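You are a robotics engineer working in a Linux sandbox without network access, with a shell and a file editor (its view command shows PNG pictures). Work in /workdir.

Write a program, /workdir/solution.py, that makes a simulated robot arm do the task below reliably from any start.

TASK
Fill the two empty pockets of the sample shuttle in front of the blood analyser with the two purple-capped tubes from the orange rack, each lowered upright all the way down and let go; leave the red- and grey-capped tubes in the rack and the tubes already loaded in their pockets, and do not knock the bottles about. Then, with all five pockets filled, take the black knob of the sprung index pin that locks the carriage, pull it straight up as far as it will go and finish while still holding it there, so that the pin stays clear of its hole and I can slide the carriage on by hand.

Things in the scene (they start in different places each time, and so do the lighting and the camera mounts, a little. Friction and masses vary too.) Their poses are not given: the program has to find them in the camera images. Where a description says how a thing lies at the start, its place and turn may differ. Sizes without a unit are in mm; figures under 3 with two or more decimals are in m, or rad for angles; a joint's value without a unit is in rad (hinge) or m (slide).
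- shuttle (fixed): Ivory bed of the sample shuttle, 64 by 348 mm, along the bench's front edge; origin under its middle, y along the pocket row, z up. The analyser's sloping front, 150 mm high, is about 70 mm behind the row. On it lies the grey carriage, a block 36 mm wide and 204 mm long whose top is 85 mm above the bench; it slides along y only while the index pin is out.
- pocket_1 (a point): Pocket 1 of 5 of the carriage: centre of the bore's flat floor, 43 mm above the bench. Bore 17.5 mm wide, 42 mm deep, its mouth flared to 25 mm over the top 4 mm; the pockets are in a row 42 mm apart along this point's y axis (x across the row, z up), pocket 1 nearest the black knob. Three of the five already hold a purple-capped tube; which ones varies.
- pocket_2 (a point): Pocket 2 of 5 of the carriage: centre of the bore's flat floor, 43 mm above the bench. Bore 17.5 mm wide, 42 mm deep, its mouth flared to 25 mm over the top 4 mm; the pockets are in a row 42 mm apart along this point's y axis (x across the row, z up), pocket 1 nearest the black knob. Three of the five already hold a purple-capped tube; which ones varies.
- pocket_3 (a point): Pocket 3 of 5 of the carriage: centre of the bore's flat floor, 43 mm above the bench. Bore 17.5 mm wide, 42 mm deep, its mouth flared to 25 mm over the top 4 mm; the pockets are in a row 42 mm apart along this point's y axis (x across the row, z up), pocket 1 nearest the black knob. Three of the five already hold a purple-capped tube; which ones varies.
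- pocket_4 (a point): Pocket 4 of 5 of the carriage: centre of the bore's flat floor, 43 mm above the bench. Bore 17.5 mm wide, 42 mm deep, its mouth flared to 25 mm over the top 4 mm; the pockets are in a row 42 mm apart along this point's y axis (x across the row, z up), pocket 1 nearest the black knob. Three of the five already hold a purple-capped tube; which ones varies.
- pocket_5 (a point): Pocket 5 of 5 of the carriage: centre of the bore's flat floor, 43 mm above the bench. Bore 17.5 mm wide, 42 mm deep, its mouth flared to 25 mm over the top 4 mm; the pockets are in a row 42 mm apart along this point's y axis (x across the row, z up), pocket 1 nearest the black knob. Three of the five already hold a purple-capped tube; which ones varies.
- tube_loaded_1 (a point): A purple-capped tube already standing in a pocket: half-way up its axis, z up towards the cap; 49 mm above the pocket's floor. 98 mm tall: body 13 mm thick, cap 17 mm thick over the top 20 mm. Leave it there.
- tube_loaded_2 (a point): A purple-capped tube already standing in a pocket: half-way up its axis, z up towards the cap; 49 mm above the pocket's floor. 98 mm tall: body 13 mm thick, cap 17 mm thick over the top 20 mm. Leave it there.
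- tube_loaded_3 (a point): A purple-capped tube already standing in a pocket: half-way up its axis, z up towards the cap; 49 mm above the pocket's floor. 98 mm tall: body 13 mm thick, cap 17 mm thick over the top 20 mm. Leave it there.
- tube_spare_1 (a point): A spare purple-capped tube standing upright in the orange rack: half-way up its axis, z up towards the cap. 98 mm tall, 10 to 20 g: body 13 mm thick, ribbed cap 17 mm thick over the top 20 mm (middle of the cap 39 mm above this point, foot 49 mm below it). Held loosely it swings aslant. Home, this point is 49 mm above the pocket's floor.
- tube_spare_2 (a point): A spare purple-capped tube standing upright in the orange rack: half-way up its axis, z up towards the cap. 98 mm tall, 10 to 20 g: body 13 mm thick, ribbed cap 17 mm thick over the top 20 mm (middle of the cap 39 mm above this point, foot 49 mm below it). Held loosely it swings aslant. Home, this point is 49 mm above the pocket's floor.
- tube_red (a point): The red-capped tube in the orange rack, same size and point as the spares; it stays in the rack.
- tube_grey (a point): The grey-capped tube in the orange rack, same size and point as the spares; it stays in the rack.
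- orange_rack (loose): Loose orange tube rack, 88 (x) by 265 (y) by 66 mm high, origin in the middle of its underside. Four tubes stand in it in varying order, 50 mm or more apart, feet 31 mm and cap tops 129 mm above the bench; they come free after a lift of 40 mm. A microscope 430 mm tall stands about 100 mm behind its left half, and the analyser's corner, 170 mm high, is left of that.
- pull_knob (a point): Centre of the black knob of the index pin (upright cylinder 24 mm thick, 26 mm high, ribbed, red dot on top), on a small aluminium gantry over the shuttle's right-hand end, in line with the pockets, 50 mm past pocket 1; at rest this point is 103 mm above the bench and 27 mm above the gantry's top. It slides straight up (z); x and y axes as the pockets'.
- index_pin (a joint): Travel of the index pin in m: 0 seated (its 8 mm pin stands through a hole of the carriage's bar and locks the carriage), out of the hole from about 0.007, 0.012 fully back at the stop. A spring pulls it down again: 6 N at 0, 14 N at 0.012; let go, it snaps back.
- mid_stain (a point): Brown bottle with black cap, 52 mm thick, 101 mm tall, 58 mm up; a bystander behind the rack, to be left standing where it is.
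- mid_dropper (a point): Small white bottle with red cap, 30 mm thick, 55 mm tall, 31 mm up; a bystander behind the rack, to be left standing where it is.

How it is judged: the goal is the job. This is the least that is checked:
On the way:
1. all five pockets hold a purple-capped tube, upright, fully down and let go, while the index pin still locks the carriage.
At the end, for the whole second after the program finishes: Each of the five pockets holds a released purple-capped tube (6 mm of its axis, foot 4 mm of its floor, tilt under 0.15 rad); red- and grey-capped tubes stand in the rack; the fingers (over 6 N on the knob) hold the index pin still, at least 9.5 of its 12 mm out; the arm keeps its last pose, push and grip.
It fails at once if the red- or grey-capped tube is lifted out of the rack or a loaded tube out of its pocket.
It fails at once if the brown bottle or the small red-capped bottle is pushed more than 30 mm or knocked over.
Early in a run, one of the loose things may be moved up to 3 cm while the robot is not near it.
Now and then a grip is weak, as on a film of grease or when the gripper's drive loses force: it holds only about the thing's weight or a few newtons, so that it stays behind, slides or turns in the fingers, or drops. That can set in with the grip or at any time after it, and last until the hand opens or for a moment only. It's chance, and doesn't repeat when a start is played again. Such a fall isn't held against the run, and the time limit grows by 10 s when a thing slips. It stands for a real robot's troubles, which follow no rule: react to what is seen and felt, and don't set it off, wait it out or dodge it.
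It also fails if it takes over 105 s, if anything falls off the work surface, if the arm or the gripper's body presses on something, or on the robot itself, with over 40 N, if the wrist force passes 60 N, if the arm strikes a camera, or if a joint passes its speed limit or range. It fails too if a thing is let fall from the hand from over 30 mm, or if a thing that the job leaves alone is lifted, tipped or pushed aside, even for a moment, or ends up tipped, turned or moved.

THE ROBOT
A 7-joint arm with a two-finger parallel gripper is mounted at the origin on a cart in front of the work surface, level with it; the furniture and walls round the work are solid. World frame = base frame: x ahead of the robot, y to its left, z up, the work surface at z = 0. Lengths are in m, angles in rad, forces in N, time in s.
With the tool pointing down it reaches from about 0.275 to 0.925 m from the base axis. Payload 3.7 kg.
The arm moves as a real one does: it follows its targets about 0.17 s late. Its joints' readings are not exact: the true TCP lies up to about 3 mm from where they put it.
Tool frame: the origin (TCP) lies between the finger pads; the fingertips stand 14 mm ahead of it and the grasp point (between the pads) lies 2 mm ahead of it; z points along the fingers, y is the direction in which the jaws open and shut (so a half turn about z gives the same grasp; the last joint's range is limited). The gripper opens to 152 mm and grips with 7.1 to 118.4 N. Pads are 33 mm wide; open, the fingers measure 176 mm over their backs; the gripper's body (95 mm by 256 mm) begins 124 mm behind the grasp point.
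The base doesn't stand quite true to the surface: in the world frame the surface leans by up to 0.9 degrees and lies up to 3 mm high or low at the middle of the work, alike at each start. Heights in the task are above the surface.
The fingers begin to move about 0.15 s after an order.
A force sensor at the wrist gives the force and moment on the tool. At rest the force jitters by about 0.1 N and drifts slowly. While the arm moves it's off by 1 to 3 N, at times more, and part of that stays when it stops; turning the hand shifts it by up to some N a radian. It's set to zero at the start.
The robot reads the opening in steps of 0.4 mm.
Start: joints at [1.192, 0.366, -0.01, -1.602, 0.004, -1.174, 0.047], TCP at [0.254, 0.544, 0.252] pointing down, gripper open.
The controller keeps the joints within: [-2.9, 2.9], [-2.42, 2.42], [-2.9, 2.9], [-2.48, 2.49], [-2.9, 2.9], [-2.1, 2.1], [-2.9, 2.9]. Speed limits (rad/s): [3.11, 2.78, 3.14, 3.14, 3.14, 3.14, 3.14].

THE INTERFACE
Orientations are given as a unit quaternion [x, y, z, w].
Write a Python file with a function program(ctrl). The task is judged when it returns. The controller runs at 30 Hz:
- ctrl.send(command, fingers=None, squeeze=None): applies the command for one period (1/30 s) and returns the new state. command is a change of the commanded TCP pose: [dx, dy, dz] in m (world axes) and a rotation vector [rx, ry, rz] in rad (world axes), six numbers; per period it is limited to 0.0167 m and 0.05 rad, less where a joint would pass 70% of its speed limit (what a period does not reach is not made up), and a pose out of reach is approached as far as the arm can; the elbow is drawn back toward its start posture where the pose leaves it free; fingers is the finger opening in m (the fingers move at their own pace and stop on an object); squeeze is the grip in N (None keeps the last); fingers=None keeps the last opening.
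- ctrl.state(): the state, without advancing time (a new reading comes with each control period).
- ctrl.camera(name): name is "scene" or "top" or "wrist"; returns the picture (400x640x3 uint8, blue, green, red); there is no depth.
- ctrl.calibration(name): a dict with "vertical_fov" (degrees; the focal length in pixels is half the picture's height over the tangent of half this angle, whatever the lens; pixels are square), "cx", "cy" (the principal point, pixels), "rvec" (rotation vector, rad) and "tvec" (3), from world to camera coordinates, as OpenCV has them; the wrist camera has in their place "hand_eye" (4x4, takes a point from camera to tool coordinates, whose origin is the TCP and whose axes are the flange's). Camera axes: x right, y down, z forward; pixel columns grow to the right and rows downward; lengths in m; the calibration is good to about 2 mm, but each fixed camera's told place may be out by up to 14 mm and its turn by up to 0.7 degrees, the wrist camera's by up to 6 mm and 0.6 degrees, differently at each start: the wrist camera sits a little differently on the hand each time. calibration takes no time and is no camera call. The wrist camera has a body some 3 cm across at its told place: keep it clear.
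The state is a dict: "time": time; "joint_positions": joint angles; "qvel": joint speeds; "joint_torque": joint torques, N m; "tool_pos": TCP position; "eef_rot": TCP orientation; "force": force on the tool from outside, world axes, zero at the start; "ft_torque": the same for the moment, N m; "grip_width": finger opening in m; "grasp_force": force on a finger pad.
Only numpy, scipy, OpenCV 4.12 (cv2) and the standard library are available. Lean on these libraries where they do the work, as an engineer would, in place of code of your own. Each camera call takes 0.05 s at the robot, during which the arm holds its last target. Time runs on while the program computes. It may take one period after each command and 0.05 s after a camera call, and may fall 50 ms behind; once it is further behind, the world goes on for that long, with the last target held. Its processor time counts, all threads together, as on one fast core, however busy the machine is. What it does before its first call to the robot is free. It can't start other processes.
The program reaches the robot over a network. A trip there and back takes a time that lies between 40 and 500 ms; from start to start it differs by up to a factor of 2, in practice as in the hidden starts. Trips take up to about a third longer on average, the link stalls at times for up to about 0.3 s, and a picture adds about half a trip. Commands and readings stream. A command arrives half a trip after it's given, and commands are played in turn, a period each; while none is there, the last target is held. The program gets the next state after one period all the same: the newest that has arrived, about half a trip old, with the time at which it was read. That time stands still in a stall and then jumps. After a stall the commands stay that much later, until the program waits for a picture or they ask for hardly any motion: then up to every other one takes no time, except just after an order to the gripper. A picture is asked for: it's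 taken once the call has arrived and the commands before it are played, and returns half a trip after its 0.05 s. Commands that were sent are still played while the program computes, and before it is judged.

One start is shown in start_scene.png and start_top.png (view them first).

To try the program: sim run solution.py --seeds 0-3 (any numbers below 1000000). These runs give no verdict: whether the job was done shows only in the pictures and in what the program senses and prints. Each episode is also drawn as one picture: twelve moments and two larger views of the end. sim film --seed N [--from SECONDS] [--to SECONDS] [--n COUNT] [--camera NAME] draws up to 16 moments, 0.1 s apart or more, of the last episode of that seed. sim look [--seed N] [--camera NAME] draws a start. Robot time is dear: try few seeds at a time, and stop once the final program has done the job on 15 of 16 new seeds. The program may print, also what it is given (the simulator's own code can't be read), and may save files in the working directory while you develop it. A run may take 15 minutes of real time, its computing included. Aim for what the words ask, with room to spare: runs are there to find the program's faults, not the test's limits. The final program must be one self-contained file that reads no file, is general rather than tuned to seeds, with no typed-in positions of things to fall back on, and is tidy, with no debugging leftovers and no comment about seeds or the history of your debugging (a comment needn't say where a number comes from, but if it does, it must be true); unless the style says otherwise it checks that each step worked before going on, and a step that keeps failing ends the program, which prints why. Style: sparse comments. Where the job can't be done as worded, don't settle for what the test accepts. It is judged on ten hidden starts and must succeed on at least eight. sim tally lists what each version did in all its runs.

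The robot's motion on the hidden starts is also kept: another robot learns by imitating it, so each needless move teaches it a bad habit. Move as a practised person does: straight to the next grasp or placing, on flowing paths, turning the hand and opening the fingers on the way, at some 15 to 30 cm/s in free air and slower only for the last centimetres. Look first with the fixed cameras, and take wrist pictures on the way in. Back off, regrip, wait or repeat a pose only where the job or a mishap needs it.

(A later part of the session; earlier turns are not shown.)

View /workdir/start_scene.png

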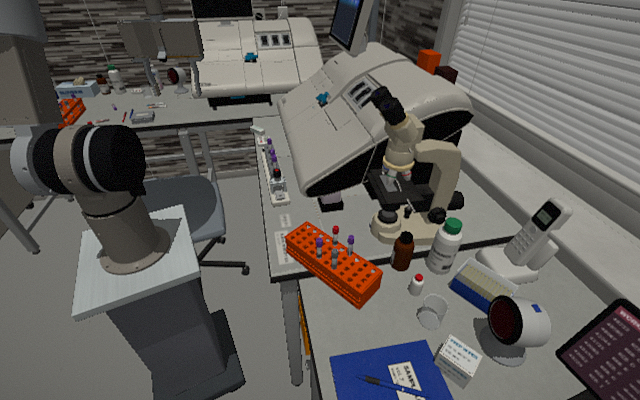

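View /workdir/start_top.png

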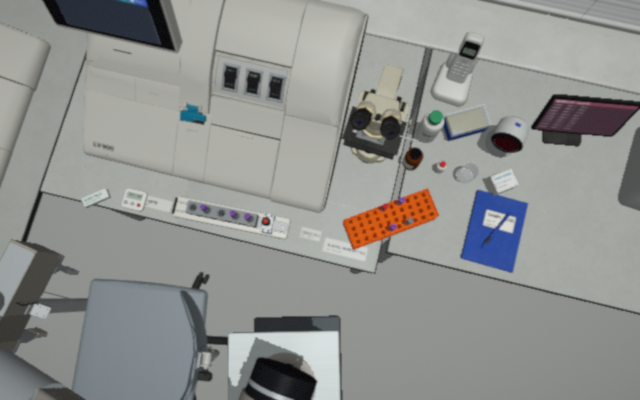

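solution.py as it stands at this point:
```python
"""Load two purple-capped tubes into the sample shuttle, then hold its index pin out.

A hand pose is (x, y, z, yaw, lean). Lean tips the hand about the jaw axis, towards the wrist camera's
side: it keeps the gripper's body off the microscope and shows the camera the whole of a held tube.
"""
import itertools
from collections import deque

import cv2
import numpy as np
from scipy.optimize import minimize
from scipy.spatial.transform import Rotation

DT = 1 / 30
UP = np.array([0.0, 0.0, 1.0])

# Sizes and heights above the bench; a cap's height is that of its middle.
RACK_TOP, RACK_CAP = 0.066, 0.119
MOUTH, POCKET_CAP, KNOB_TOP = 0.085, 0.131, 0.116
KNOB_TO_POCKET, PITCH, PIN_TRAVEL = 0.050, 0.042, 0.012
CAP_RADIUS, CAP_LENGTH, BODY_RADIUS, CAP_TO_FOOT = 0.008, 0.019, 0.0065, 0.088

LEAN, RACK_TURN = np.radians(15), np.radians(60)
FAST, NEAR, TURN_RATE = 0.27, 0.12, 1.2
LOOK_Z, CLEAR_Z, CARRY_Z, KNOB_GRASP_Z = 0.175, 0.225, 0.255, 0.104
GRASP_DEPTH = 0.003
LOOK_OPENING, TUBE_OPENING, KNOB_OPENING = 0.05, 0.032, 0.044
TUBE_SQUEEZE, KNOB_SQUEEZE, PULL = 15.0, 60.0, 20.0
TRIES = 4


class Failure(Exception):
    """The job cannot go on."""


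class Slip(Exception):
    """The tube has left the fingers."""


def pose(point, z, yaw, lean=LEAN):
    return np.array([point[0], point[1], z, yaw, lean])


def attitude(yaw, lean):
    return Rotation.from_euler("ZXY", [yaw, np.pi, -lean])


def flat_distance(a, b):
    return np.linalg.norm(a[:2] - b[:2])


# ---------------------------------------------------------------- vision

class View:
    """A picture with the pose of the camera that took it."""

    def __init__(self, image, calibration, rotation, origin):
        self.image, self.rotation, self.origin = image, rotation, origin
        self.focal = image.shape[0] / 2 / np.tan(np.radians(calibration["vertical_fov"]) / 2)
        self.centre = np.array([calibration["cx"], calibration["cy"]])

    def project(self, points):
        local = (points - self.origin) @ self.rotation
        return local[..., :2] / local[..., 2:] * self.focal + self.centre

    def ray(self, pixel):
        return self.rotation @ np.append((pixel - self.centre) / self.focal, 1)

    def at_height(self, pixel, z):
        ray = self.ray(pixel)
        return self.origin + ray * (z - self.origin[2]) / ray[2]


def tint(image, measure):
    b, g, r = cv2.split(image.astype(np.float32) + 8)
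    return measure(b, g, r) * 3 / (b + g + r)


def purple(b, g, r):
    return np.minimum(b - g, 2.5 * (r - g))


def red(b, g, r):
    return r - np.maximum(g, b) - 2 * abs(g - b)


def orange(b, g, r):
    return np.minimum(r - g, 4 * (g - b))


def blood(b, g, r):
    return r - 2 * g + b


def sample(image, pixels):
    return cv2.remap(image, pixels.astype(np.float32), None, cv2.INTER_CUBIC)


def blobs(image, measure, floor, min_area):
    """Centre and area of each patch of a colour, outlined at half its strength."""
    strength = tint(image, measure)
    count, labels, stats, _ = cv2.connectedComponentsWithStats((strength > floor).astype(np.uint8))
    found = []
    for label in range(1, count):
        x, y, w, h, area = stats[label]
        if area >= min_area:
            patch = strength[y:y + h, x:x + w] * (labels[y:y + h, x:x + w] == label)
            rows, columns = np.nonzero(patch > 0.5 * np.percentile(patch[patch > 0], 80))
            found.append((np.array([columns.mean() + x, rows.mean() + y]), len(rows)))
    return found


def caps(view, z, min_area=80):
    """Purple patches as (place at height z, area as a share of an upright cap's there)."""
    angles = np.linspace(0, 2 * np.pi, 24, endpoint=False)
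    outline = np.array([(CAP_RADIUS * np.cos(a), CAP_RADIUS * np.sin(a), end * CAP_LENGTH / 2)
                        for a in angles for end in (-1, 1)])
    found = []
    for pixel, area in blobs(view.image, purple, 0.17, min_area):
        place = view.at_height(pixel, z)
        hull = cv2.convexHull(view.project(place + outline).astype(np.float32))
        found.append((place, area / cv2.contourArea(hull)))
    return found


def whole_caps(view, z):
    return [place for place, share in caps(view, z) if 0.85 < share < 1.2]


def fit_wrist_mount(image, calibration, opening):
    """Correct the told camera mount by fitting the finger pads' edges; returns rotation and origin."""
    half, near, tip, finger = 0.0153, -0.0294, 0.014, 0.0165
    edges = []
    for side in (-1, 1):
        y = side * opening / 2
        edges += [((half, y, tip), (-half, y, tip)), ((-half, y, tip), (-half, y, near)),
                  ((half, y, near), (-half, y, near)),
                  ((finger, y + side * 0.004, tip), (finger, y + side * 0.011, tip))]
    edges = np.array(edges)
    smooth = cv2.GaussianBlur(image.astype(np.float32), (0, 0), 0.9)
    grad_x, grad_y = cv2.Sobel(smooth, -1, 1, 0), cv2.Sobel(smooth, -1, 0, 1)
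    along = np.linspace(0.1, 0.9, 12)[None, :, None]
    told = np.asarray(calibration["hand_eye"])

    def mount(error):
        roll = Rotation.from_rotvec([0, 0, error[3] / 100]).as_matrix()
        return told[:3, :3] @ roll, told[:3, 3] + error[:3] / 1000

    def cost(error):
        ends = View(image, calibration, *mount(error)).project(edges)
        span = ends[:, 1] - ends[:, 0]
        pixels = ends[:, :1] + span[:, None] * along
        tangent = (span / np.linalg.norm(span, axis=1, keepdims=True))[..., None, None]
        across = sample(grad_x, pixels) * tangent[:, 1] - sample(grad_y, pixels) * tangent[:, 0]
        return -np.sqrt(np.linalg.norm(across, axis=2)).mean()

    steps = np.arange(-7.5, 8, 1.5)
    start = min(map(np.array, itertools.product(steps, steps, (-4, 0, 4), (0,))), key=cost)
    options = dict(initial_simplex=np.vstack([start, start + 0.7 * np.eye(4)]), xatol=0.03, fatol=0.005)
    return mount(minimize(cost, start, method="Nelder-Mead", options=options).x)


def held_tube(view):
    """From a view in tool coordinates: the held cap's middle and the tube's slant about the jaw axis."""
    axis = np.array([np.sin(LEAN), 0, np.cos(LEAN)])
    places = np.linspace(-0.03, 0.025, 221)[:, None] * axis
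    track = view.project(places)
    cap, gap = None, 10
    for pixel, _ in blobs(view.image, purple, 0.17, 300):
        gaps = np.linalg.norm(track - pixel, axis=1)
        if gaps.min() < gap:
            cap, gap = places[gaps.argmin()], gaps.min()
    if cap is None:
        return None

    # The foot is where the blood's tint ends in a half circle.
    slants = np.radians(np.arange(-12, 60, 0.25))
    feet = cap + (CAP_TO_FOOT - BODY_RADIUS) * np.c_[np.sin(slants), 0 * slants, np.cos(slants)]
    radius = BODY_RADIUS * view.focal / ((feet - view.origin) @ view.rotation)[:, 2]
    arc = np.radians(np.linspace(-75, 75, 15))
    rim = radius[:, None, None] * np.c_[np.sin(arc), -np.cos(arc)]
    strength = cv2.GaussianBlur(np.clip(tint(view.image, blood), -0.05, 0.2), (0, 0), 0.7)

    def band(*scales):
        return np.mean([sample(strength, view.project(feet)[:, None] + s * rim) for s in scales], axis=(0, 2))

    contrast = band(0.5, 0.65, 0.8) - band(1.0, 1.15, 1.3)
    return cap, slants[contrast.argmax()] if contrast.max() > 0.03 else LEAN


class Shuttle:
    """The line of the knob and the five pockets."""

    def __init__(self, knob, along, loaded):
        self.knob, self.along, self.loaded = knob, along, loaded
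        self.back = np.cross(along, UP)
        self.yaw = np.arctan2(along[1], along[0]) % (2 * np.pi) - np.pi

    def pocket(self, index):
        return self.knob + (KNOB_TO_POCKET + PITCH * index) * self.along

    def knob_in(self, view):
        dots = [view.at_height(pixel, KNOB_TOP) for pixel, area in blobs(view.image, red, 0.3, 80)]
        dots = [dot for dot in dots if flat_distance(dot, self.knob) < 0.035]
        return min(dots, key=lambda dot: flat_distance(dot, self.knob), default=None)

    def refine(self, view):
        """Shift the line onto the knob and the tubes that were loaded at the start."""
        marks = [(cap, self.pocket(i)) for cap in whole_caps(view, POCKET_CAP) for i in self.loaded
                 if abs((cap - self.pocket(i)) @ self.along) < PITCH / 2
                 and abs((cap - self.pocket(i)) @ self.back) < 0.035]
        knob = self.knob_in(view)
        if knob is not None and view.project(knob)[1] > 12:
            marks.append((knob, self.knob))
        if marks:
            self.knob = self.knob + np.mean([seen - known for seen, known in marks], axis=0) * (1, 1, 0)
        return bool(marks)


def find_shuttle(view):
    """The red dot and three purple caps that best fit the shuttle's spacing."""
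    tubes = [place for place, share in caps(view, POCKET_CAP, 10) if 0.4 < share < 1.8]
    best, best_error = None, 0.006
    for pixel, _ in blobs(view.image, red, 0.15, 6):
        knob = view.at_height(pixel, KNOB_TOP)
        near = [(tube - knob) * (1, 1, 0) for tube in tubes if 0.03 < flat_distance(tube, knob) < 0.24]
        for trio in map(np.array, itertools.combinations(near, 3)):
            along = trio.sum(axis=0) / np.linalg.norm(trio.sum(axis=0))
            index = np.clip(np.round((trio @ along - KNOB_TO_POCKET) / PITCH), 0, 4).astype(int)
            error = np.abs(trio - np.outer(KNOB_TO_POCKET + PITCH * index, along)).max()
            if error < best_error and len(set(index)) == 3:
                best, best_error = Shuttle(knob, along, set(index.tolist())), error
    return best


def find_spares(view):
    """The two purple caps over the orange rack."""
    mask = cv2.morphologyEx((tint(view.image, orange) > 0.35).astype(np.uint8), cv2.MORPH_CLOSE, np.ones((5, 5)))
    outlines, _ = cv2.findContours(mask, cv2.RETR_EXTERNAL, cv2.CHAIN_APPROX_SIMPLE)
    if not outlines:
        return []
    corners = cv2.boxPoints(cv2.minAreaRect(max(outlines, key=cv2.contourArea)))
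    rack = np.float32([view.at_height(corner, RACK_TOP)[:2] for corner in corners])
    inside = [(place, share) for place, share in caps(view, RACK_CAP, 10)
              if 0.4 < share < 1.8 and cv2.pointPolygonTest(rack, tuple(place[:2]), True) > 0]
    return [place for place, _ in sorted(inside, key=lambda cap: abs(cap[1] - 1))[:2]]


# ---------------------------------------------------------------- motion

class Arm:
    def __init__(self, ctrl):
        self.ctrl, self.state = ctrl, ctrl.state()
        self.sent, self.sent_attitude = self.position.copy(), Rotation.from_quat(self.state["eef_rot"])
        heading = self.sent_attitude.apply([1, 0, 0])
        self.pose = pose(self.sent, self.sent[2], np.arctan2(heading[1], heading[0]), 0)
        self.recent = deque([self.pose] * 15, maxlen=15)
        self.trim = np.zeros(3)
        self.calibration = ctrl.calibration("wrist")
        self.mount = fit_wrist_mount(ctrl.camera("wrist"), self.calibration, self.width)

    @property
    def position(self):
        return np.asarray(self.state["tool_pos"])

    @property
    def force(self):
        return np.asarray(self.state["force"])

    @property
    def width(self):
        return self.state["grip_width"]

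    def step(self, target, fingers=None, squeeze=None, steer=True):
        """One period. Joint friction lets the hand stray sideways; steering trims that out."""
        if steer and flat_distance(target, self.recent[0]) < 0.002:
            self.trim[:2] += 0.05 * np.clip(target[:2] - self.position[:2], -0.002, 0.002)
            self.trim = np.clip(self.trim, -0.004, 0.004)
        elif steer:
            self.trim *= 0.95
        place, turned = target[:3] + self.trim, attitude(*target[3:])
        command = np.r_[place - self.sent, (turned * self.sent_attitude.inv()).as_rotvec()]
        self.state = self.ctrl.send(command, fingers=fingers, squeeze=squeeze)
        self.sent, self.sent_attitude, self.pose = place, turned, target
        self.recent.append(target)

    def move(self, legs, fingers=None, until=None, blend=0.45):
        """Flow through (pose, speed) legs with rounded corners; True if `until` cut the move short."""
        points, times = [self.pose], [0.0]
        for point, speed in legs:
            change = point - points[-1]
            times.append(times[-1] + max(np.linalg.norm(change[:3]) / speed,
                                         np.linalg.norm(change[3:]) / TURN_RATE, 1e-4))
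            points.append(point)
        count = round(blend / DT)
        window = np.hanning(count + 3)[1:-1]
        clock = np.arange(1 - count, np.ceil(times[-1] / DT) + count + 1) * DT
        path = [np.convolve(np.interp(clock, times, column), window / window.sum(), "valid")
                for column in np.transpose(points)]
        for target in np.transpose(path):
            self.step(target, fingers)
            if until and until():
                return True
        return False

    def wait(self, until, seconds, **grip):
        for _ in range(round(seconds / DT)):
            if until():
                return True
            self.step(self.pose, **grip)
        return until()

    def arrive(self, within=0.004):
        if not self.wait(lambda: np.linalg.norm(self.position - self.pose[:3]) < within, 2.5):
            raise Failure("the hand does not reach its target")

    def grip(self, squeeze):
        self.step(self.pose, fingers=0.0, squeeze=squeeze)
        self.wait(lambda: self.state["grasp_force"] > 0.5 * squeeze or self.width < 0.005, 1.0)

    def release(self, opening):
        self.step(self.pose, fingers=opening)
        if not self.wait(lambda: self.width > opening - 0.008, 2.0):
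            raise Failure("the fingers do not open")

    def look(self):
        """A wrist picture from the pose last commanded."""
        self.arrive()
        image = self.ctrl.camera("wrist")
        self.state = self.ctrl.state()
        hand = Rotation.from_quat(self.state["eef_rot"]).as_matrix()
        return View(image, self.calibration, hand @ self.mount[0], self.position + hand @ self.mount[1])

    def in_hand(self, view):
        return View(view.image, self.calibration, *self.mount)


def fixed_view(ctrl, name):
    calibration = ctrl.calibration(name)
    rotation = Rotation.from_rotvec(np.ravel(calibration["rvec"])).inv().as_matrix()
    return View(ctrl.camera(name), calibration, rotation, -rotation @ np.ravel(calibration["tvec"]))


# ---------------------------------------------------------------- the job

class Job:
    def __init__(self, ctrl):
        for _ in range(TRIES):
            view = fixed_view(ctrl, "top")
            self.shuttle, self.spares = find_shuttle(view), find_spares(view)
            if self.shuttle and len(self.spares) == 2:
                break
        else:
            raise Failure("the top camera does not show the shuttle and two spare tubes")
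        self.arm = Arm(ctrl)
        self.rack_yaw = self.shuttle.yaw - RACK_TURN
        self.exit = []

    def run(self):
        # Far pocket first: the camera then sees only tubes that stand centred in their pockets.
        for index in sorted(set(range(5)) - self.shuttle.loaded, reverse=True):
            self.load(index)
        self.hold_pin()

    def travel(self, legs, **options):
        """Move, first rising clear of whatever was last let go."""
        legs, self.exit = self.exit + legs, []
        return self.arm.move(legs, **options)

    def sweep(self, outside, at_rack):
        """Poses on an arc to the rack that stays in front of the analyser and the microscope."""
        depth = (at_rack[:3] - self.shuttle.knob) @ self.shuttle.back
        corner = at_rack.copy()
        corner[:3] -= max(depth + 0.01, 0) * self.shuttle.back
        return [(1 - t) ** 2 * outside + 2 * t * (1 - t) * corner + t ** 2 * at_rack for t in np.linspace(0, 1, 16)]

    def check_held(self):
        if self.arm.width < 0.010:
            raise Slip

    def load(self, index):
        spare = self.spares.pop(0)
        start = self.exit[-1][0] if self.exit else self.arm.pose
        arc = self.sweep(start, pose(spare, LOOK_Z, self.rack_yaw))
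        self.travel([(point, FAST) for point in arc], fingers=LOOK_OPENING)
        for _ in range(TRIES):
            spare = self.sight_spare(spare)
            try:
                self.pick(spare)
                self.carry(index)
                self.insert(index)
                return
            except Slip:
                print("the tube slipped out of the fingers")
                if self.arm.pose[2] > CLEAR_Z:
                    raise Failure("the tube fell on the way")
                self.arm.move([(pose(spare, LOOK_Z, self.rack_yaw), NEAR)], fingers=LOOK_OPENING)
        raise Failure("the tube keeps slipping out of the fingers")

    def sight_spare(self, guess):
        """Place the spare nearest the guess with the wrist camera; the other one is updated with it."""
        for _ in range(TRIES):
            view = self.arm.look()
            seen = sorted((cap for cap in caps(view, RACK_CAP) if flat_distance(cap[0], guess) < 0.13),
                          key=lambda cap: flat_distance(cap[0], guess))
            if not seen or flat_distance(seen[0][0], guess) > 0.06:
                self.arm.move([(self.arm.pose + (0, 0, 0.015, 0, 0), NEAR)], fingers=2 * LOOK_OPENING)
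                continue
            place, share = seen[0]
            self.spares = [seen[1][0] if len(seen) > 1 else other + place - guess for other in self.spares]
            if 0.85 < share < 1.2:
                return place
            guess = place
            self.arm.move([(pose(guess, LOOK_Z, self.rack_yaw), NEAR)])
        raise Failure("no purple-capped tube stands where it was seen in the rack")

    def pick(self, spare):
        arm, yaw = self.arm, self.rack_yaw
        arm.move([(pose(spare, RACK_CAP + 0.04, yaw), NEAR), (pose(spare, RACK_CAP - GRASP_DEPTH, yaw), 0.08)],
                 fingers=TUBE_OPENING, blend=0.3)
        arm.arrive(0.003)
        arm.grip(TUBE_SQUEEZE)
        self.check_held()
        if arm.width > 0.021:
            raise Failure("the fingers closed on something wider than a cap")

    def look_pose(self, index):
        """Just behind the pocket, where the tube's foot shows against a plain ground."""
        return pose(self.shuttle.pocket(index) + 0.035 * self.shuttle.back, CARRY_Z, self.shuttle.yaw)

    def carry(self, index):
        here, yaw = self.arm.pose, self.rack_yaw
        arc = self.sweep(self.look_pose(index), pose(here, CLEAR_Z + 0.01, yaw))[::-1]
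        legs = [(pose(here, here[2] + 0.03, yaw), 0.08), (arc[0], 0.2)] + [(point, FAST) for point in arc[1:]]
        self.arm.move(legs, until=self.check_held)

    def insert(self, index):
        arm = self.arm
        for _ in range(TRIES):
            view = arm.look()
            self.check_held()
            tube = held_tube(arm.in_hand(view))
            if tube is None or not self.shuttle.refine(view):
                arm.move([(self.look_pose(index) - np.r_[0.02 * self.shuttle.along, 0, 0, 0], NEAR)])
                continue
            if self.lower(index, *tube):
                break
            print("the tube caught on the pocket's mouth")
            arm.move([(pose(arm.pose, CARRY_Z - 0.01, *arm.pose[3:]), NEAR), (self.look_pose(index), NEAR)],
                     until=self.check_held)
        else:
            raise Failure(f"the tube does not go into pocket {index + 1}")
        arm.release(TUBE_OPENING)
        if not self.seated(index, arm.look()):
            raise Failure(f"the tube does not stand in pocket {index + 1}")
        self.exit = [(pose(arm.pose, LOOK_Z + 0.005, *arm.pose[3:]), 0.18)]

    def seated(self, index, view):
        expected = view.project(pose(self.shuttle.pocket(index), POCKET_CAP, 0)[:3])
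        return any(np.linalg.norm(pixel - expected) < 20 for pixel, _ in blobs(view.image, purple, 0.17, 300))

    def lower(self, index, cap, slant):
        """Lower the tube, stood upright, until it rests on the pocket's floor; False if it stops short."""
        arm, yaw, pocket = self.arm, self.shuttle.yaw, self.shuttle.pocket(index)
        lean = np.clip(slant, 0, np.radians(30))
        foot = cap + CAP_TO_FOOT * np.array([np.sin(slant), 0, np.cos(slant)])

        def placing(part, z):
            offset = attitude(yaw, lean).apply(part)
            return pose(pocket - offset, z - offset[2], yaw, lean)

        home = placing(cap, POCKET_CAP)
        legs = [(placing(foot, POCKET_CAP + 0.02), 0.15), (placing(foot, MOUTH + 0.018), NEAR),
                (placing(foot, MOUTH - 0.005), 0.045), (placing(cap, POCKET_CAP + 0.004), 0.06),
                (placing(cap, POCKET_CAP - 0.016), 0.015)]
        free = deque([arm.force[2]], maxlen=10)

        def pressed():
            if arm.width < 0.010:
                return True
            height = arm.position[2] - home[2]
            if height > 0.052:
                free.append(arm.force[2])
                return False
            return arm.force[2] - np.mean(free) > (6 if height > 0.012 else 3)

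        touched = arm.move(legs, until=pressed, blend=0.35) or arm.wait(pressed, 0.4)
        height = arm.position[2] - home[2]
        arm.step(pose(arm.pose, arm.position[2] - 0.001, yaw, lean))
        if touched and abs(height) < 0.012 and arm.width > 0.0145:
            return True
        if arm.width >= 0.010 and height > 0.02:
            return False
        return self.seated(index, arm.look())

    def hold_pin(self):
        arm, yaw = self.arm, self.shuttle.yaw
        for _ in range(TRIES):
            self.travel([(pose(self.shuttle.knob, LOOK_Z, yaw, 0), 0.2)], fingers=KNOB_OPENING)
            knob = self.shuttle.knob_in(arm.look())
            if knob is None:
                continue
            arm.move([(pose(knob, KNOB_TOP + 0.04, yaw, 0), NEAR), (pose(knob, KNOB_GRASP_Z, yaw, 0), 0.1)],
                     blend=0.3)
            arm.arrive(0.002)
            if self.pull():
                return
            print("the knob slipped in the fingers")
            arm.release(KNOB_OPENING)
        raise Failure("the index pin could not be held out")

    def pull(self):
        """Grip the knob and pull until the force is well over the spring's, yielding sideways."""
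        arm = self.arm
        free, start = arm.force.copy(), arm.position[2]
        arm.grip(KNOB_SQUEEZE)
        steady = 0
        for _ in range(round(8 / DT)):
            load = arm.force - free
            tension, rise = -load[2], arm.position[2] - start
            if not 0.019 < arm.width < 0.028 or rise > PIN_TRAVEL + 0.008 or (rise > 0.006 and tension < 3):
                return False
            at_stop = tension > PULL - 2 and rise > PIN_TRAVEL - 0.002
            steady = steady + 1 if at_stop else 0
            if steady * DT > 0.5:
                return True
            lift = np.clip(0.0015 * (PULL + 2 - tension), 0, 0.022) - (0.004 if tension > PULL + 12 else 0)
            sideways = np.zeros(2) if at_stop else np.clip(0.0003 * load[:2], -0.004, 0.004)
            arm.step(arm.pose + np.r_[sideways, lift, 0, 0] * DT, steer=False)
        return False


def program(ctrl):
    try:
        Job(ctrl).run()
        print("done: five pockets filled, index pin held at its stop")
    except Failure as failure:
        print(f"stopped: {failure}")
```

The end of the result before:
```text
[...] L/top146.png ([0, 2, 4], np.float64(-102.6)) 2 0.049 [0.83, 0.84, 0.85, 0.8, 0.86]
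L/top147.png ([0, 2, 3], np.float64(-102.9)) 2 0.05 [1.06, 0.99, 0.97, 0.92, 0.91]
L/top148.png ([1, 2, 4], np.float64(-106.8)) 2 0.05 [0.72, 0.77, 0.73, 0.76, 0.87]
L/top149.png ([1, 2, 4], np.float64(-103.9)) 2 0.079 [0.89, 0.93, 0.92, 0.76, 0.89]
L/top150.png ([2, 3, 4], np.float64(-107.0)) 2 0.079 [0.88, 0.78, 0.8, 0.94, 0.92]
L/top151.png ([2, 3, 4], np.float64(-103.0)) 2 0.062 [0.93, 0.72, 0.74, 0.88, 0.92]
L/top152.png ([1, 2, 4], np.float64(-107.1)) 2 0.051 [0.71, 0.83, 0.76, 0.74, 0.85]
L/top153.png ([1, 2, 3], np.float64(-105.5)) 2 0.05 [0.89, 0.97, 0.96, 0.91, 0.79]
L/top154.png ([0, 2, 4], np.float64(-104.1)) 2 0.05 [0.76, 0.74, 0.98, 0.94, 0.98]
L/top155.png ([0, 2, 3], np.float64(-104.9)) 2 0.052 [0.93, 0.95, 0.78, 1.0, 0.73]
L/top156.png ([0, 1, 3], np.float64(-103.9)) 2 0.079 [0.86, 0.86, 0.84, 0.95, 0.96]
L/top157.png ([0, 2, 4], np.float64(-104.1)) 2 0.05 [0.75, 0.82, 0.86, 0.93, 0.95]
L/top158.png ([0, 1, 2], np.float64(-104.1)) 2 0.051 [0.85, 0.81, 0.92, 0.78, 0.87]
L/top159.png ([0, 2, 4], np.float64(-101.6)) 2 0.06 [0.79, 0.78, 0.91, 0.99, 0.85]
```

```bash
cd /workdir; cat solution.py wrap.py > dev.py; sim run dev.py --seeds 0-3
```

```text
seed 0: stopped at 16.59 s: the program stopped with an error, or used up its computing time (16.59 s)
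  peaks (forces smoothed over 0.04 s; joint_speed as a share of its limit): {'wrist_N': 25.58, 'joint_speed': 0.26}
  printed:
    Traceback (most recent call last):
      File "/workdir/dev.py", line 577, in program
        try: _program(ctrl)
             ~~~~~~~~^^^^^^
      File "/workdir/dev.py", line 535, in program
        Job(ctrl).run()
        ~~~~~~~~~~~~~^^
      File "/workdir/dev.py", line 362, in run
        self.load(index)
        ~~~~~~~~~^^^^^^^
      File "/workdir/dev.py", line 391, in load
        self.insert(index)
        ~~~~~~~~~~~^^^^^^^
      File "/workdir/dev.py", line 444, in insert
        arm.move([(self.look_pose(index) - np.r_[0.02 * self.shuttle.along, 0, 0, 0], NEAR)])
                   ~~~~~~~~~~~~~~~~~~~~~~^~~~~~~~~~~~~~~~~~~~~~~~~~~~~~~~~~~~~~~~~~~
    ValueError: operands could not be broadcast together with shapes (5,) (6,) 
      caps [([0.4175, -0.3433], 1.02), ([0.4838, -0.3001], 0.9)]
      held (np.float64(-4.3), np.float64(-10.8))
      shift [-8.6 -4.7] [([0.0, 133.6], 1.01), ([-0.0, 218.4], 1.0), ([33.5, 264.6], 2.68)] None
      lower 3 False z 112.7 maxF on way [ 7.2 17.2 18.9] end [ 0.6 -4.  -4.4] t 14.3
    the tube caught on the pocket's mouth
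      held None
    d/s223571392.pkl
seed 1: stopped at 27.47 s: the program stopped with an error, or used up its computing time (27.47 s)
  peaks (forces smoothed over 0.04 s; joint_speed as a share of its limit): {'wrist_N': 29.3, 'joint_speed': 0.29}
  printed:
    Traceback (most recent call last):
      File "/workdir/dev.py", line 577, in program
        try: _program(ctrl)
             ~~~~~~~~^^^^^^
      File "/workdir/dev.py", line 535, in program
        Job(ctrl).run()
        ~~~~~~~~~~~~~^^
      File "/workdir/dev.py", line 362, in run
        self.load(index)
        ~~~~~~~~~^^^^^^^
      File "/workdir/dev.py", line 391, in load
        self.insert(index)
        ~~~~~~~~~~~^^^^^^^
      File "/workdir/dev.py", line 444, in insert
        arm.move([(self.look_pose(index) - np.r_[0.02 * self.shuttle.along, 0, 0, 0], NEAR)])
                   ~~~~~~~~~~~~~~~~~~~~~~^~~~~~~~~~~~~~~~~~~~~~~~~~~~~~~~~~~~~~~~~~~
    ValueError: operands could not be broadcast together with shapes (5,) (6,) 
      caps [([0.4375, -0.3393], 0.96), ([0.5012, -0.3308], 0.36)]
      held (np.float64(-3.6), np.float64(-10.0))
      shift [ 14.7 -16.4] [([-0.2, 49.6], 0.97), ([0.2, 176.4], 0.98), ([13.9, 234.1], 2.76)] None
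      lower 2 True z 139.6 maxF on way [0.7 1.4 6. ] end [ 0.1  2.8 13.8] t 12.3
      caps [([0.4959, -0.3354], 0.95)]
      held (np.float64(-2.7), np.float64(-9.8))
      shift [-0.1 -0.5] [([0.1, 49.8], 0.95), ([-15.5, 141.6], 1.25), ([29.1, 174.9], 2.66)] [-0.1  0.2]
      lower 1 False z 113.0 maxF on way [ 8.4 21.5 21.1] end [ -3.1 -11.7 -15.4] t 25.0
    the tube caught on the pocket's mouth
      held None
    d/s223592458.pkl
seed 2: stopped at 29.76 s: the program stopped with an error, or used up its computing time (29.76 s)
  peaks (forces smoothed over 0.04 s; joint_speed as a share of its limit): {'wrist_N': 26.28, 'joint_speed': 0.29}
  printed:
    Traceback (most recent call last):
      File "/workdir/dev.py", line 577, in program
        try: _program(ctrl)
             ~~~~~~~~^^^^^^
      File "/workdir/dev.py", line 535, in program
        Job(ctrl).run()
        ~~~~~~~~~~~~~^^
      File "/workdir/dev.py", line 362, in run
        self.load(index)
        ~~~~~~~~~^^^^^^^
      File "/workdir/dev.py", line 391, in load
        self.insert(index)
        ~~~~~~~~~~~^^^^^^^
      File "/workdir/dev.py", line 444, in insert
        arm.move([(self.look_pose(index) - np.r_[0.02 * self.shuttle.along, 0, 0, 0], NEAR)])
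                   ~~~~~~~~~~~~~~~~~~~~~~^~~~~~~~~~~~~~~~~~~~~~~~~~~~~~~~~~~~~~~~~~~
    ValueError: operands could not be broadcast together with shapes (5,) (6,) 
      caps [([0.4613, -0.362], 1.0), ([0.4564, -0.3107], 1.01)]
      held (np.float64(-3.4), np.float64(-10.5))
      shift [-11.4 -11.4] [([-0.2, 49.5], 0.99), ([0.2, 176.5], 1.01), ([38.0, 226.9], 2.63)] None
      lower 2 True z 140.9 maxF on way [1.1 1.5 4.5] end [ 0.2  2.3 16.8] t 13.3
      caps [([0.4527, -0.3113], 0.98)]
      held (np.float64(-4.1), np.float64(-10.8))
      shift [-0.5  0.5] [([0.1, 49.9], 0.99), ([-14.3, 138.6], 1.25), ([27.2, 173.3], 2.58)] [-0.1  0.1]
      lower 1 False z 111.5 maxF on way [ 6.8 15.8 18.2] end [ -3.6 -12.5 -10. ] t 27.2
    the tube caught on the pocket's mouth
      held None
    d/s223600542.pkl
seed 3: stopped at 28.47 s: the program stopped with an error, or used up its computing time (28.47 s)
  peaks (forces smoothed over 0.04 s; joint_speed as a share of its limit): {'wrist_N': 28.85, 'joint_speed': 0.28}
  printed:
    Traceback (most recent call last):
      File "/workdir/dev.py", line 577, in program
        try: _program(ctrl)
             ~~~~~~~~^^^^^^
      File "/workdir/dev.py", line 535, in program
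        Job(ctrl).run()
        ~~~~~~~~~~~~~^^
      File "/workdir/dev.py", line 362, in run
        self.load(index)
        ~~~~~~~~~^^^^^^^
      File "/workdir/dev.py", line 391, in load
        self.insert(index)
        ~~~~~~~~~~~^^^^^^^
      File "/workdir/dev.py", line 444, in insert
        arm.move([(self.look_pose(index) - np.r_[0.02 * self.shuttle.along, 0, 0, 0], NEAR)])
                   ~~~~~~~~~~~~~~~~~~~~~~^~~~~~~~~~~~~~~~~~~~~~~~~~~~~~~~~~~~~~~~~~~
    ValueError: operands could not be broadcast together with shapes (5,) (6,) 
      caps [([0.4242, -0.3035], 1.02), ([0.4684, -0.3692], 0.39)]
      held (np.float64(-2.7), np.float64(-9.8))
      shift [-3.4  8.9] [([-0.9, 95.1], 0.55), ([0.0, 134.0], 1.03), ([29.7, 289.0], 2.64)] None
      lower 4 True z 140.8 maxF on way [0.5 1.5 2.9] end [ 0.3  2.1 15.7] t 12.5
      caps [([0.4713, -0.3658], 1.0)]
      held (np.float64(-2.7), np.float64(-9.8))
      shift [ 0.1 -0.4] [([-0.4, 91.9], 1.02), ([0.4, 134.1], 1.03), ([-10.7, 221.1], 1.2), ([26.4, 256.1], 2.64)] None
      lower 3 False z 113.3 maxF on way [ 6.2 19.7 21.7] end [-2.5 -6.6 -7.9] t 25.8
    the tube caught on the pocket's mouth
      held None
    d/s223596164.pkl
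seed 0 drawn, picture: /workdir/pics/film_14_0.png
seed 1 drawn, picture: /workdir/pics/film_14_1.png
seed 2 drawn, picture: /workdir/pics/film_14_2.png
seed 3 drawn, picture: /workdir/pics/film_14_3.png
4 run
```

```bash
cd /workdir; cat > ft.py <<'E'
from solution import *
import pickle,glob,sys
def grid(ims,c): 
    ims=ims+[ims[0]*0]*(-len(ims)%c)
    return np.vstack([np.hstack(ims[i:i+c]) for i in range(0,len(ims),c)])
o=[]
for f in sorted(glob.glob('d/s*')):
  log,pics=pickle.load(open(f,'rb'))
  for tag,im,cal,rot,org,mount,st in pics:
    if tag=='sight_spare':continue
    z=im[:300,270:430]
    if tag=='insert' and st['tool_pos'][2]>.23 and st['grip_width']>.015:
        b=cv2.applyColorMap(((tint(z,blood)+.05)*1000).clip(0,255).astype(np.uint8),cv2.COLORMAP_JET); o+=[z,b]
    else:o.append(z)
cv2.imwrite('a.png',cv2.resize(grid(o,9),None,fx=1.35,fy=1.35))
E
python3 ft.py
```

View /workdir/a.png

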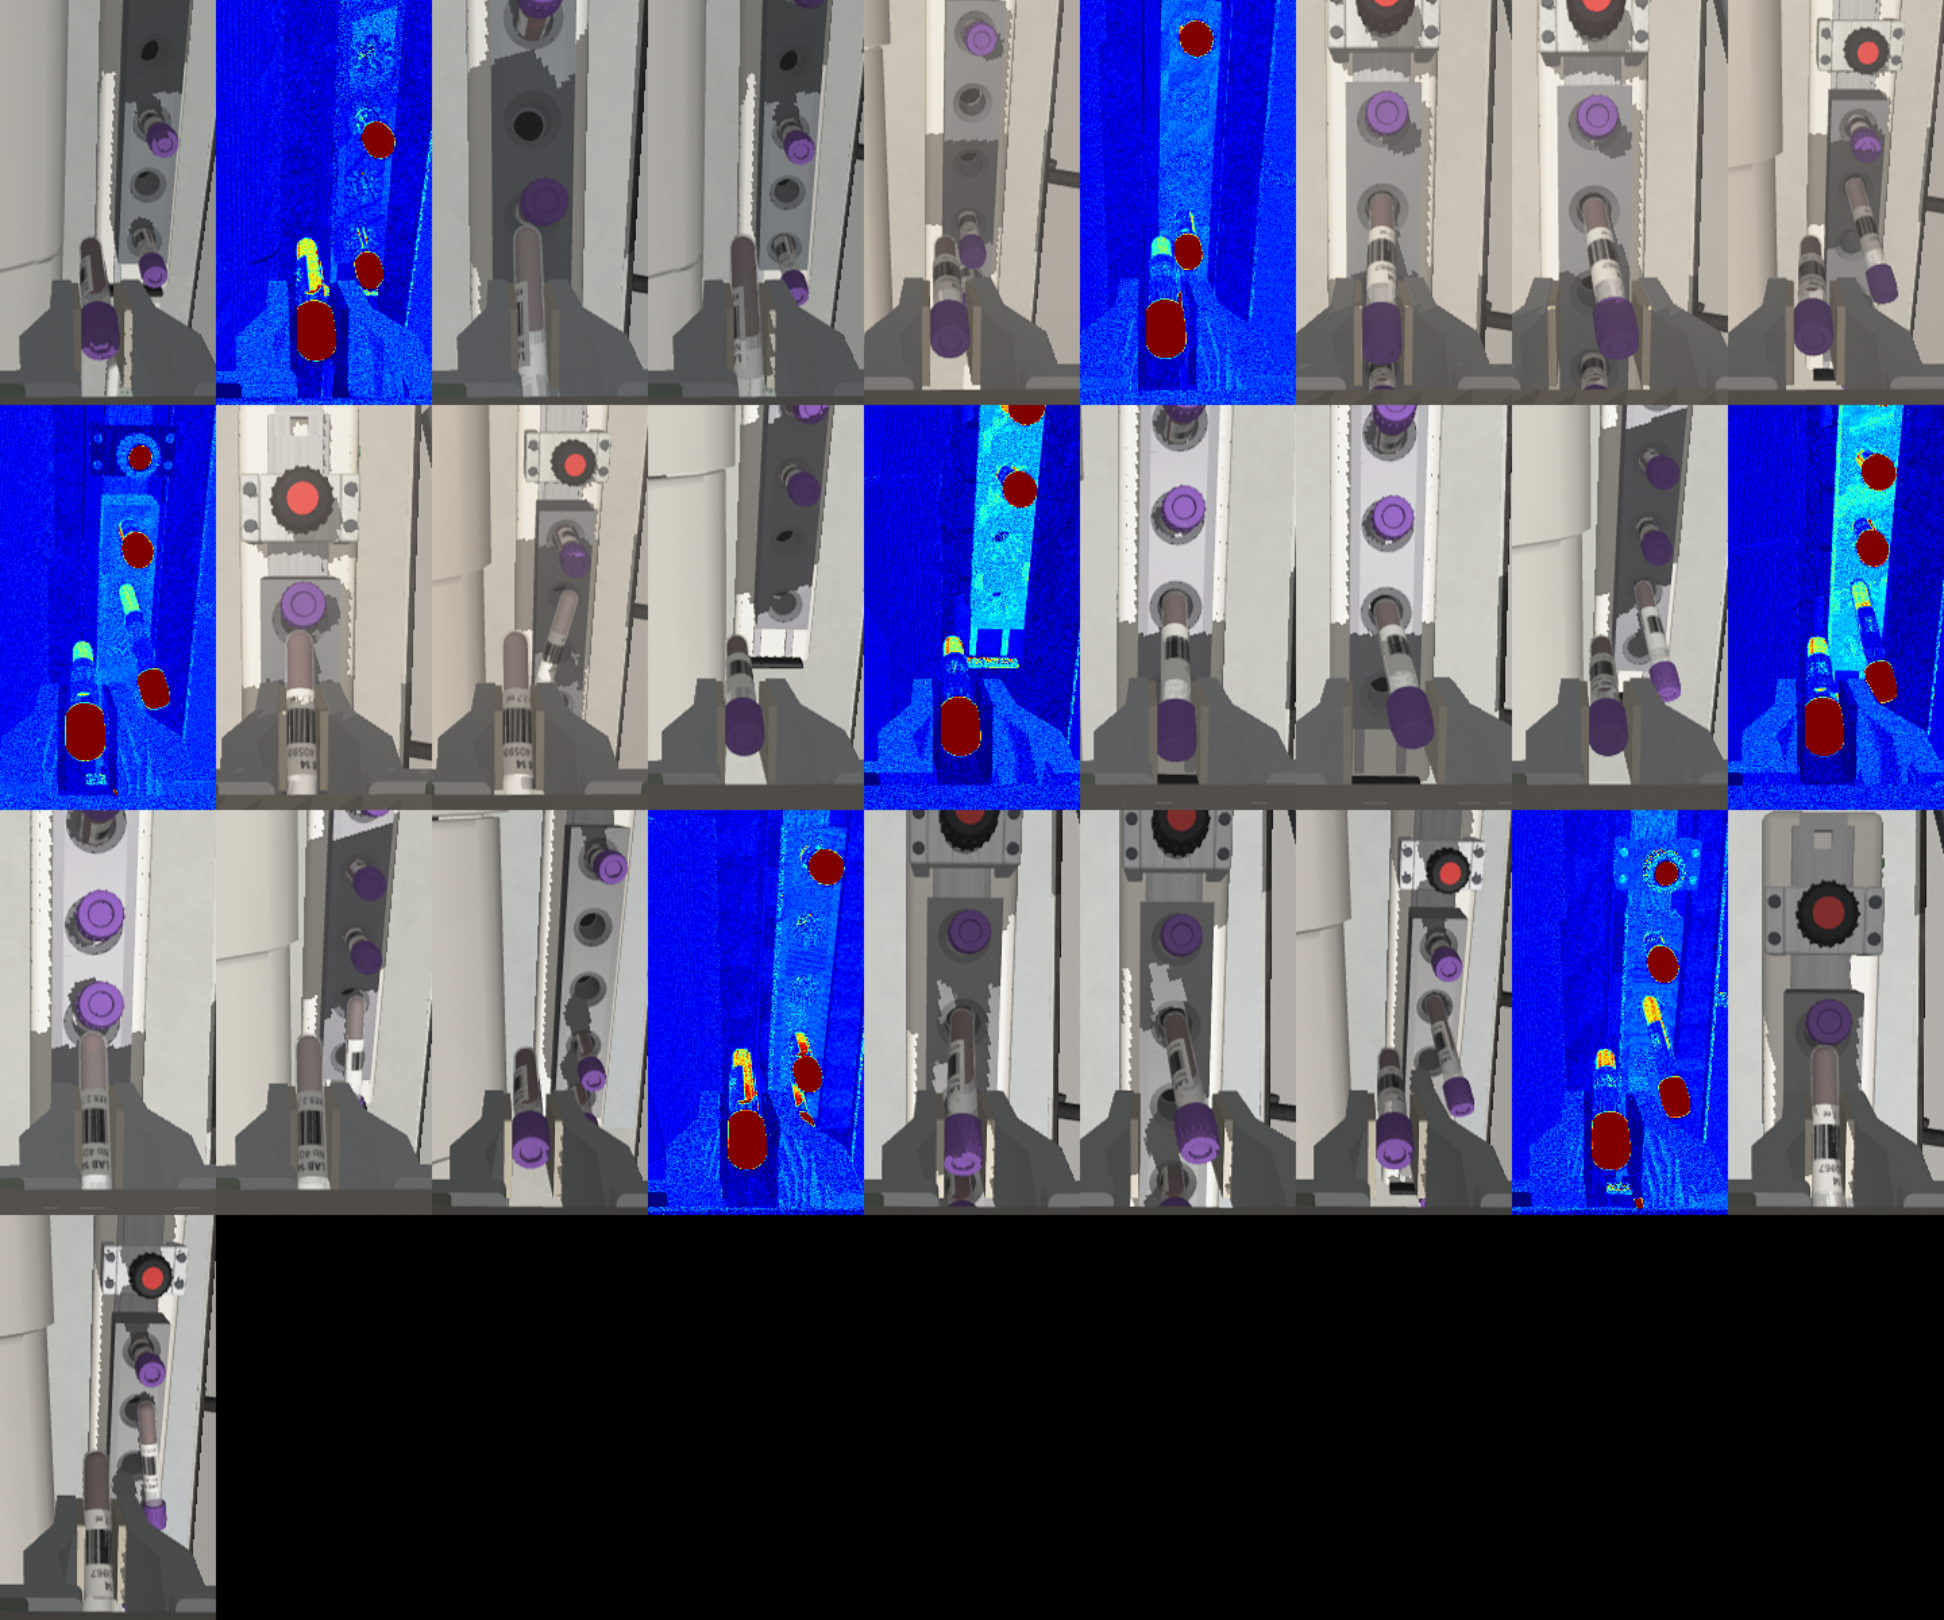

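```bash
cd /workdir; cat > ed.py <<'E'
s=open('solution.py').read()
def rep(a,b):
    global s
    assert s.count(a)==1,a
    s=s.replace(a,b)
rep('''    strength = cv2.GaussianBlur(np.clip(tint(view.image, blood), -0.05, 0.2), (0, 0), 0.7)
''','''    on_cap = cv2.dilate(tint(view.image, purple), np.ones((5, 5))) > 0.12
    strength = cv2.GaussianBlur(np.where(on_cap, 0, np.clip(tint(view.image, blood), -0.05, 0.2)), (0, 0), 0.7)
''')
a=s.index('    def refine(self, view):'); b=s.index('def find_shuttle')
s=s[:a]+'''    def refine(self, view):
        """Shift the line onto the knob and the tubes that were loaded at the start."""
        seen = [cap for cap in whole_caps(view, POCKET_CAP) if abs((cap - self.knob) @ self.back) < 0.04]
        known = [self.pocket(index) for index in self.loaded]
        knob = self.knob_in(view)
        direct = [] if knob is None else [knob - self.knob]
        shifts = [cap - place for cap in seen for place in known if flat_distance(cap, place) < 0.045]

        def misfit(shift):
            expected = [place + shift for place in known]
            in_view = [place for place in expected if 14 < view.project(place)[1] < 185]
            return (sum(all(flat_distance(cap, place) > 0.008 for place in expected) for cap in seen)
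                    + sum(all(flat_distance(cap, place) > 0.008 for cap in seen) for place in in_view)
                    + np.linalg.norm(shift[:2]) / 0.05)

        if not direct + shifts:
            return False
        best = min(direct or shifts, key=misfit)
        agreeing = [shift for shift in direct + shifts if flat_distance(shift, best) < 0.005]
        self.knob = self.knob + np.mean(agreeing, axis=0) * (1, 1, 0)
        return True


'''+s[b:]
rep('''        dots = [view.at_height(pixel, KNOB_TOP) for pixel, area in blobs(view.image, red, 0.3, 80)]
        dots = [dot for dot in dots if flat_distance(dot, self.knob) < 0.035]''','''        dots = [view.at_height(pixel, KNOB_TOP) for pixel, _ in blobs(view.image, red, 0.3, 80) if pixel[1] > 12]
        dots = [dot for dot in dots if flat_distance(dot, self.knob) < 0.045]''')
rep("np.r_[0.02 * self.shuttle.along, 0, 0, 0]","np.r_[0.02 * self.shuttle.along, 0, 0]")
rep('''        expected = view.project(pose(self.shuttle.pocket(index), POCKET_CAP, 0)[:3])
        return any(np.linalg.norm(pixel - expected) < 20 for pixel, _ in blobs(view.image, purple, 0.17, 300))
''','''        return any(flat_distance(cap, self.shuttle.pocket(index)) < 0.011 and 0.6 < share < 1.2
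                   for cap, share in caps(view, POCKET_CAP))
''')
rep('''            if height > 0.052:
                free.append(arm.force[2])
                return False
            return arm.force[2] - np.mean(free) > (6 if height > 0.012 else 3)
''','''            push = arm.force[2] - np.median(free)
            if height > 0.052:
                free.append(arm.force[2])
            return push > (7 if height > 0.012 else 3)
''')
rep("maxlen=10)","maxlen=15)")
open('solution.py','w').write(s)
E
python3 ed.py; cat > ft2.py <<'E'
from solution import *
import pickle,glob,sys
for f in sorted(glob.glob('d/s*')):
  log,pics=pickle.load(open(f,'rb'))
  for tag,im,cal,rot,org,mount,st in pics:
    if tag=='insert' and st['tool_pos'][2]>.23 and st['grip_width']>.015:
        c,a=held_tube(View(im,cal,*mount));print(f,round(c[2]*1e3,1),np.degrees(a).round(2))
E
python3 ft2.py; cat solution.py wrap.py > dev.py
```

```text
d/s223571392.pkl -4.3 15.0
d/s223592458.pkl -3.6 14.75
d/s223592458.pkl -2.7 15.0
d/s223596164.pkl -2.7 15.0
d/s223596164.pkl -2.7 14.75
d/s223600542.pkl -3.4 15.0
d/s223600542.pkl -4.1 15.0
```

```bash
cd /workdir; sed 's/    return cap, slants\[contrast.argmax()\]/    print("contrast",contrast.max()); return cap, slants[contrast.argmax()]/' solution.py > sol_c.py; sed 's/from solution/from sol_c/' ft2.py > ft3.py; python3 ft3.py; mkdir -p old; mv d/s* old/; sim run dev.py --seeds 0-3
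```

```text
contrast 0.11800218
d/s223571392.pkl -4.3 15.0
contrast 0.067567214
d/s223592458.pkl -3.6 14.75
contrast 0.07675215
d/s223592458.pkl -2.7 15.0
contrast 0.10899207
d/s223596164.pkl -2.7 15.0
contrast 0.09301937
d/s223596164.pkl -2.7 14.75
contrast 0.10006527
d/s223600542.pkl -3.4 15.0
contrast 0.10804412
d/s223600542.pkl -4.1 15.0
seed 0: stopped at 34.68 s: the force at the wrist passed 60 N (34.68 s)
  peaks (forces smoothed over 0.04 s; joint_speed as a share of its limit): {'wrist_N': 61.57, 'joint_speed': 0.26}
  printed:
      caps [([0.4175, -0.3433], 1.02), ([0.4838, -0.3001], 0.9)]
      held (np.float64(-4.3), np.float64(15.0))
      shift [-8.6 -4.7] [([0.0, 133.6], 1.01), ([-0.0, 218.4], 1.0), ([33.5, 264.6], 2.68)] None
      lower 3 True z 124.8 maxF on way [0.8 1.1 1.7] end [-1.5  1.7 25.1] t 12.8
      caps [([0.481, -0.2994], 0.98)]
    the tube slipped out of the fingers
      caps [([0.4811, -0.2991], 0.99)]
      held (np.float64(-0.5), np.float64(14.8))
      shift [-0.7  0.3] [([0.2, 50.1], 0.99), ([-0.7, 131.8], 0.69), ([27.6, 169.1], 2.58)] [-0.2 -0.1]
      lower 1 True z 129.2 maxF on way [0.5 0.7 1.4] end [ 0.1  0.7 21.7] t 28.2
    d/s223727347.pkl
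seed 1: stopped at 29.32 s: the force at the wrist passed 60 N (29.32 s)
  peaks (forces smoothed over 0.04 s; joint_speed as a share of its limit): {'wrist_N': 61.27, 'joint_speed': 0.25}
  printed:
      caps [([0.4375, -0.3393], 0.96), ([0.5012, -0.3308], 0.36)]
      held (np.float64(-3.6), np.float64(14.8))
      shift [ 14.7 -16.4] [([-0.2, 49.6], 0.97), ([0.2, 176.4], 0.98), ([13.9, 234.1], 2.76)] None
      lower 2 True z 125.0 maxF on way [0.7 0.6 2.6] end [-0.7  0.3 27. ] t 12.6
      caps [([0.4961, -0.3352], 0.97)]
      held (np.float64(-2.4), np.float64(15.0))
      shift [-0.1 -0.3] [([0.1, 50.0], 0.96), ([1.2, 131.3], 0.81), ([29.1, 174.4], 2.67)] [-0.1 -0. ]
      lower 1 True z 127.5 maxF on way [0.7 0.7 1.2] end [-0.9  0.2 29.4] t 23.7
    d/s223705888.pkl
seed 2: stopped at 32.19 s: the force at the wrist passed 60 N (32.19 s)
  peaks (forces smoothed over 0.04 s; joint_speed as a share of its limit): {'wrist_N': 61.85, 'joint_speed': 0.26}
  printed:
      caps [([0.4613, -0.362], 1.0), ([0.4564, -0.3107], 1.01)]
      held (np.float64(-3.4), np.float64(15.0))
      shift [-11.4 -11.4] [([-0.2, 49.5], 0.99), ([0.2, 176.5], 1.01), ([38.0, 226.9], 2.63)] None
      lower 2 True z 125.8 maxF on way [0.9 1.3 1.1] end [-0.3  0.7 22.5] t 13.5
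      caps [([0.4529, -0.3111], 0.97)]
      held (np.float64(-2.7), np.float64(12.5))
      shift [-0.5  0.7] [([0.2, 50.1], 0.99), ([-0.5, 131.0], 0.7), ([27.2, 171.4], 2.54)] [-0.2 -0.1]
      lower 1 True z 124.0 maxF on way [0.8 0.8 1.3] end [-0.5  0.5 25.7] t 25.8
    d/s223718662.pkl
seed 3: stopped at 30.61 s: the force at the wrist passed 60 N (30.61 s, 0.05 s of it while the program computed)
  peaks (forces smoothed over 0.04 s; joint_speed as a share of its limit): {'wrist_N': 60.15, 'joint_speed': 0.25}
  printed:
      caps [([0.4242, -0.3035], 1.02), ([0.4684, -0.3692], 0.39)]
      held (np.float64(-2.7), np.float64(15.0))
      shift [-3.4  8.9] [([-0.9, 95.1], 0.55), ([0.0, 134.0], 1.03), ([29.7, 289.0], 2.64)] None
      lower 4 True z 125.4 maxF on way [1.  1.6 4.6] end [-0.3  0.5 20.1] t 12.8
      caps [([0.4719, -0.3654], 1.01)]
      held (np.float64(-1.9), np.float64(15.0))
      shift [0.2 0.1] [([-0.4, 91.9], 1.02), ([0.4, 134.1], 1.02), ([0.6, 214.4], 0.63), ([26.2, 254.7], 2.64)] None
      lower 3 True z 127.1 maxF on way [1.4 1.1 1.8] end [ 0.   0.9 18.3] t 24.7
    d/s223706819.pkl
seed 0 drawn, picture: /workdir/pics/film_18_0.png
seed 1 drawn, picture: /workdir/pics/film_18_1.png
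seed 2 drawn, picture: /workdir/pics/film_18_2.png
seed 3 drawn, picture: /workdir/pics/film_18_3.png
4 run
```

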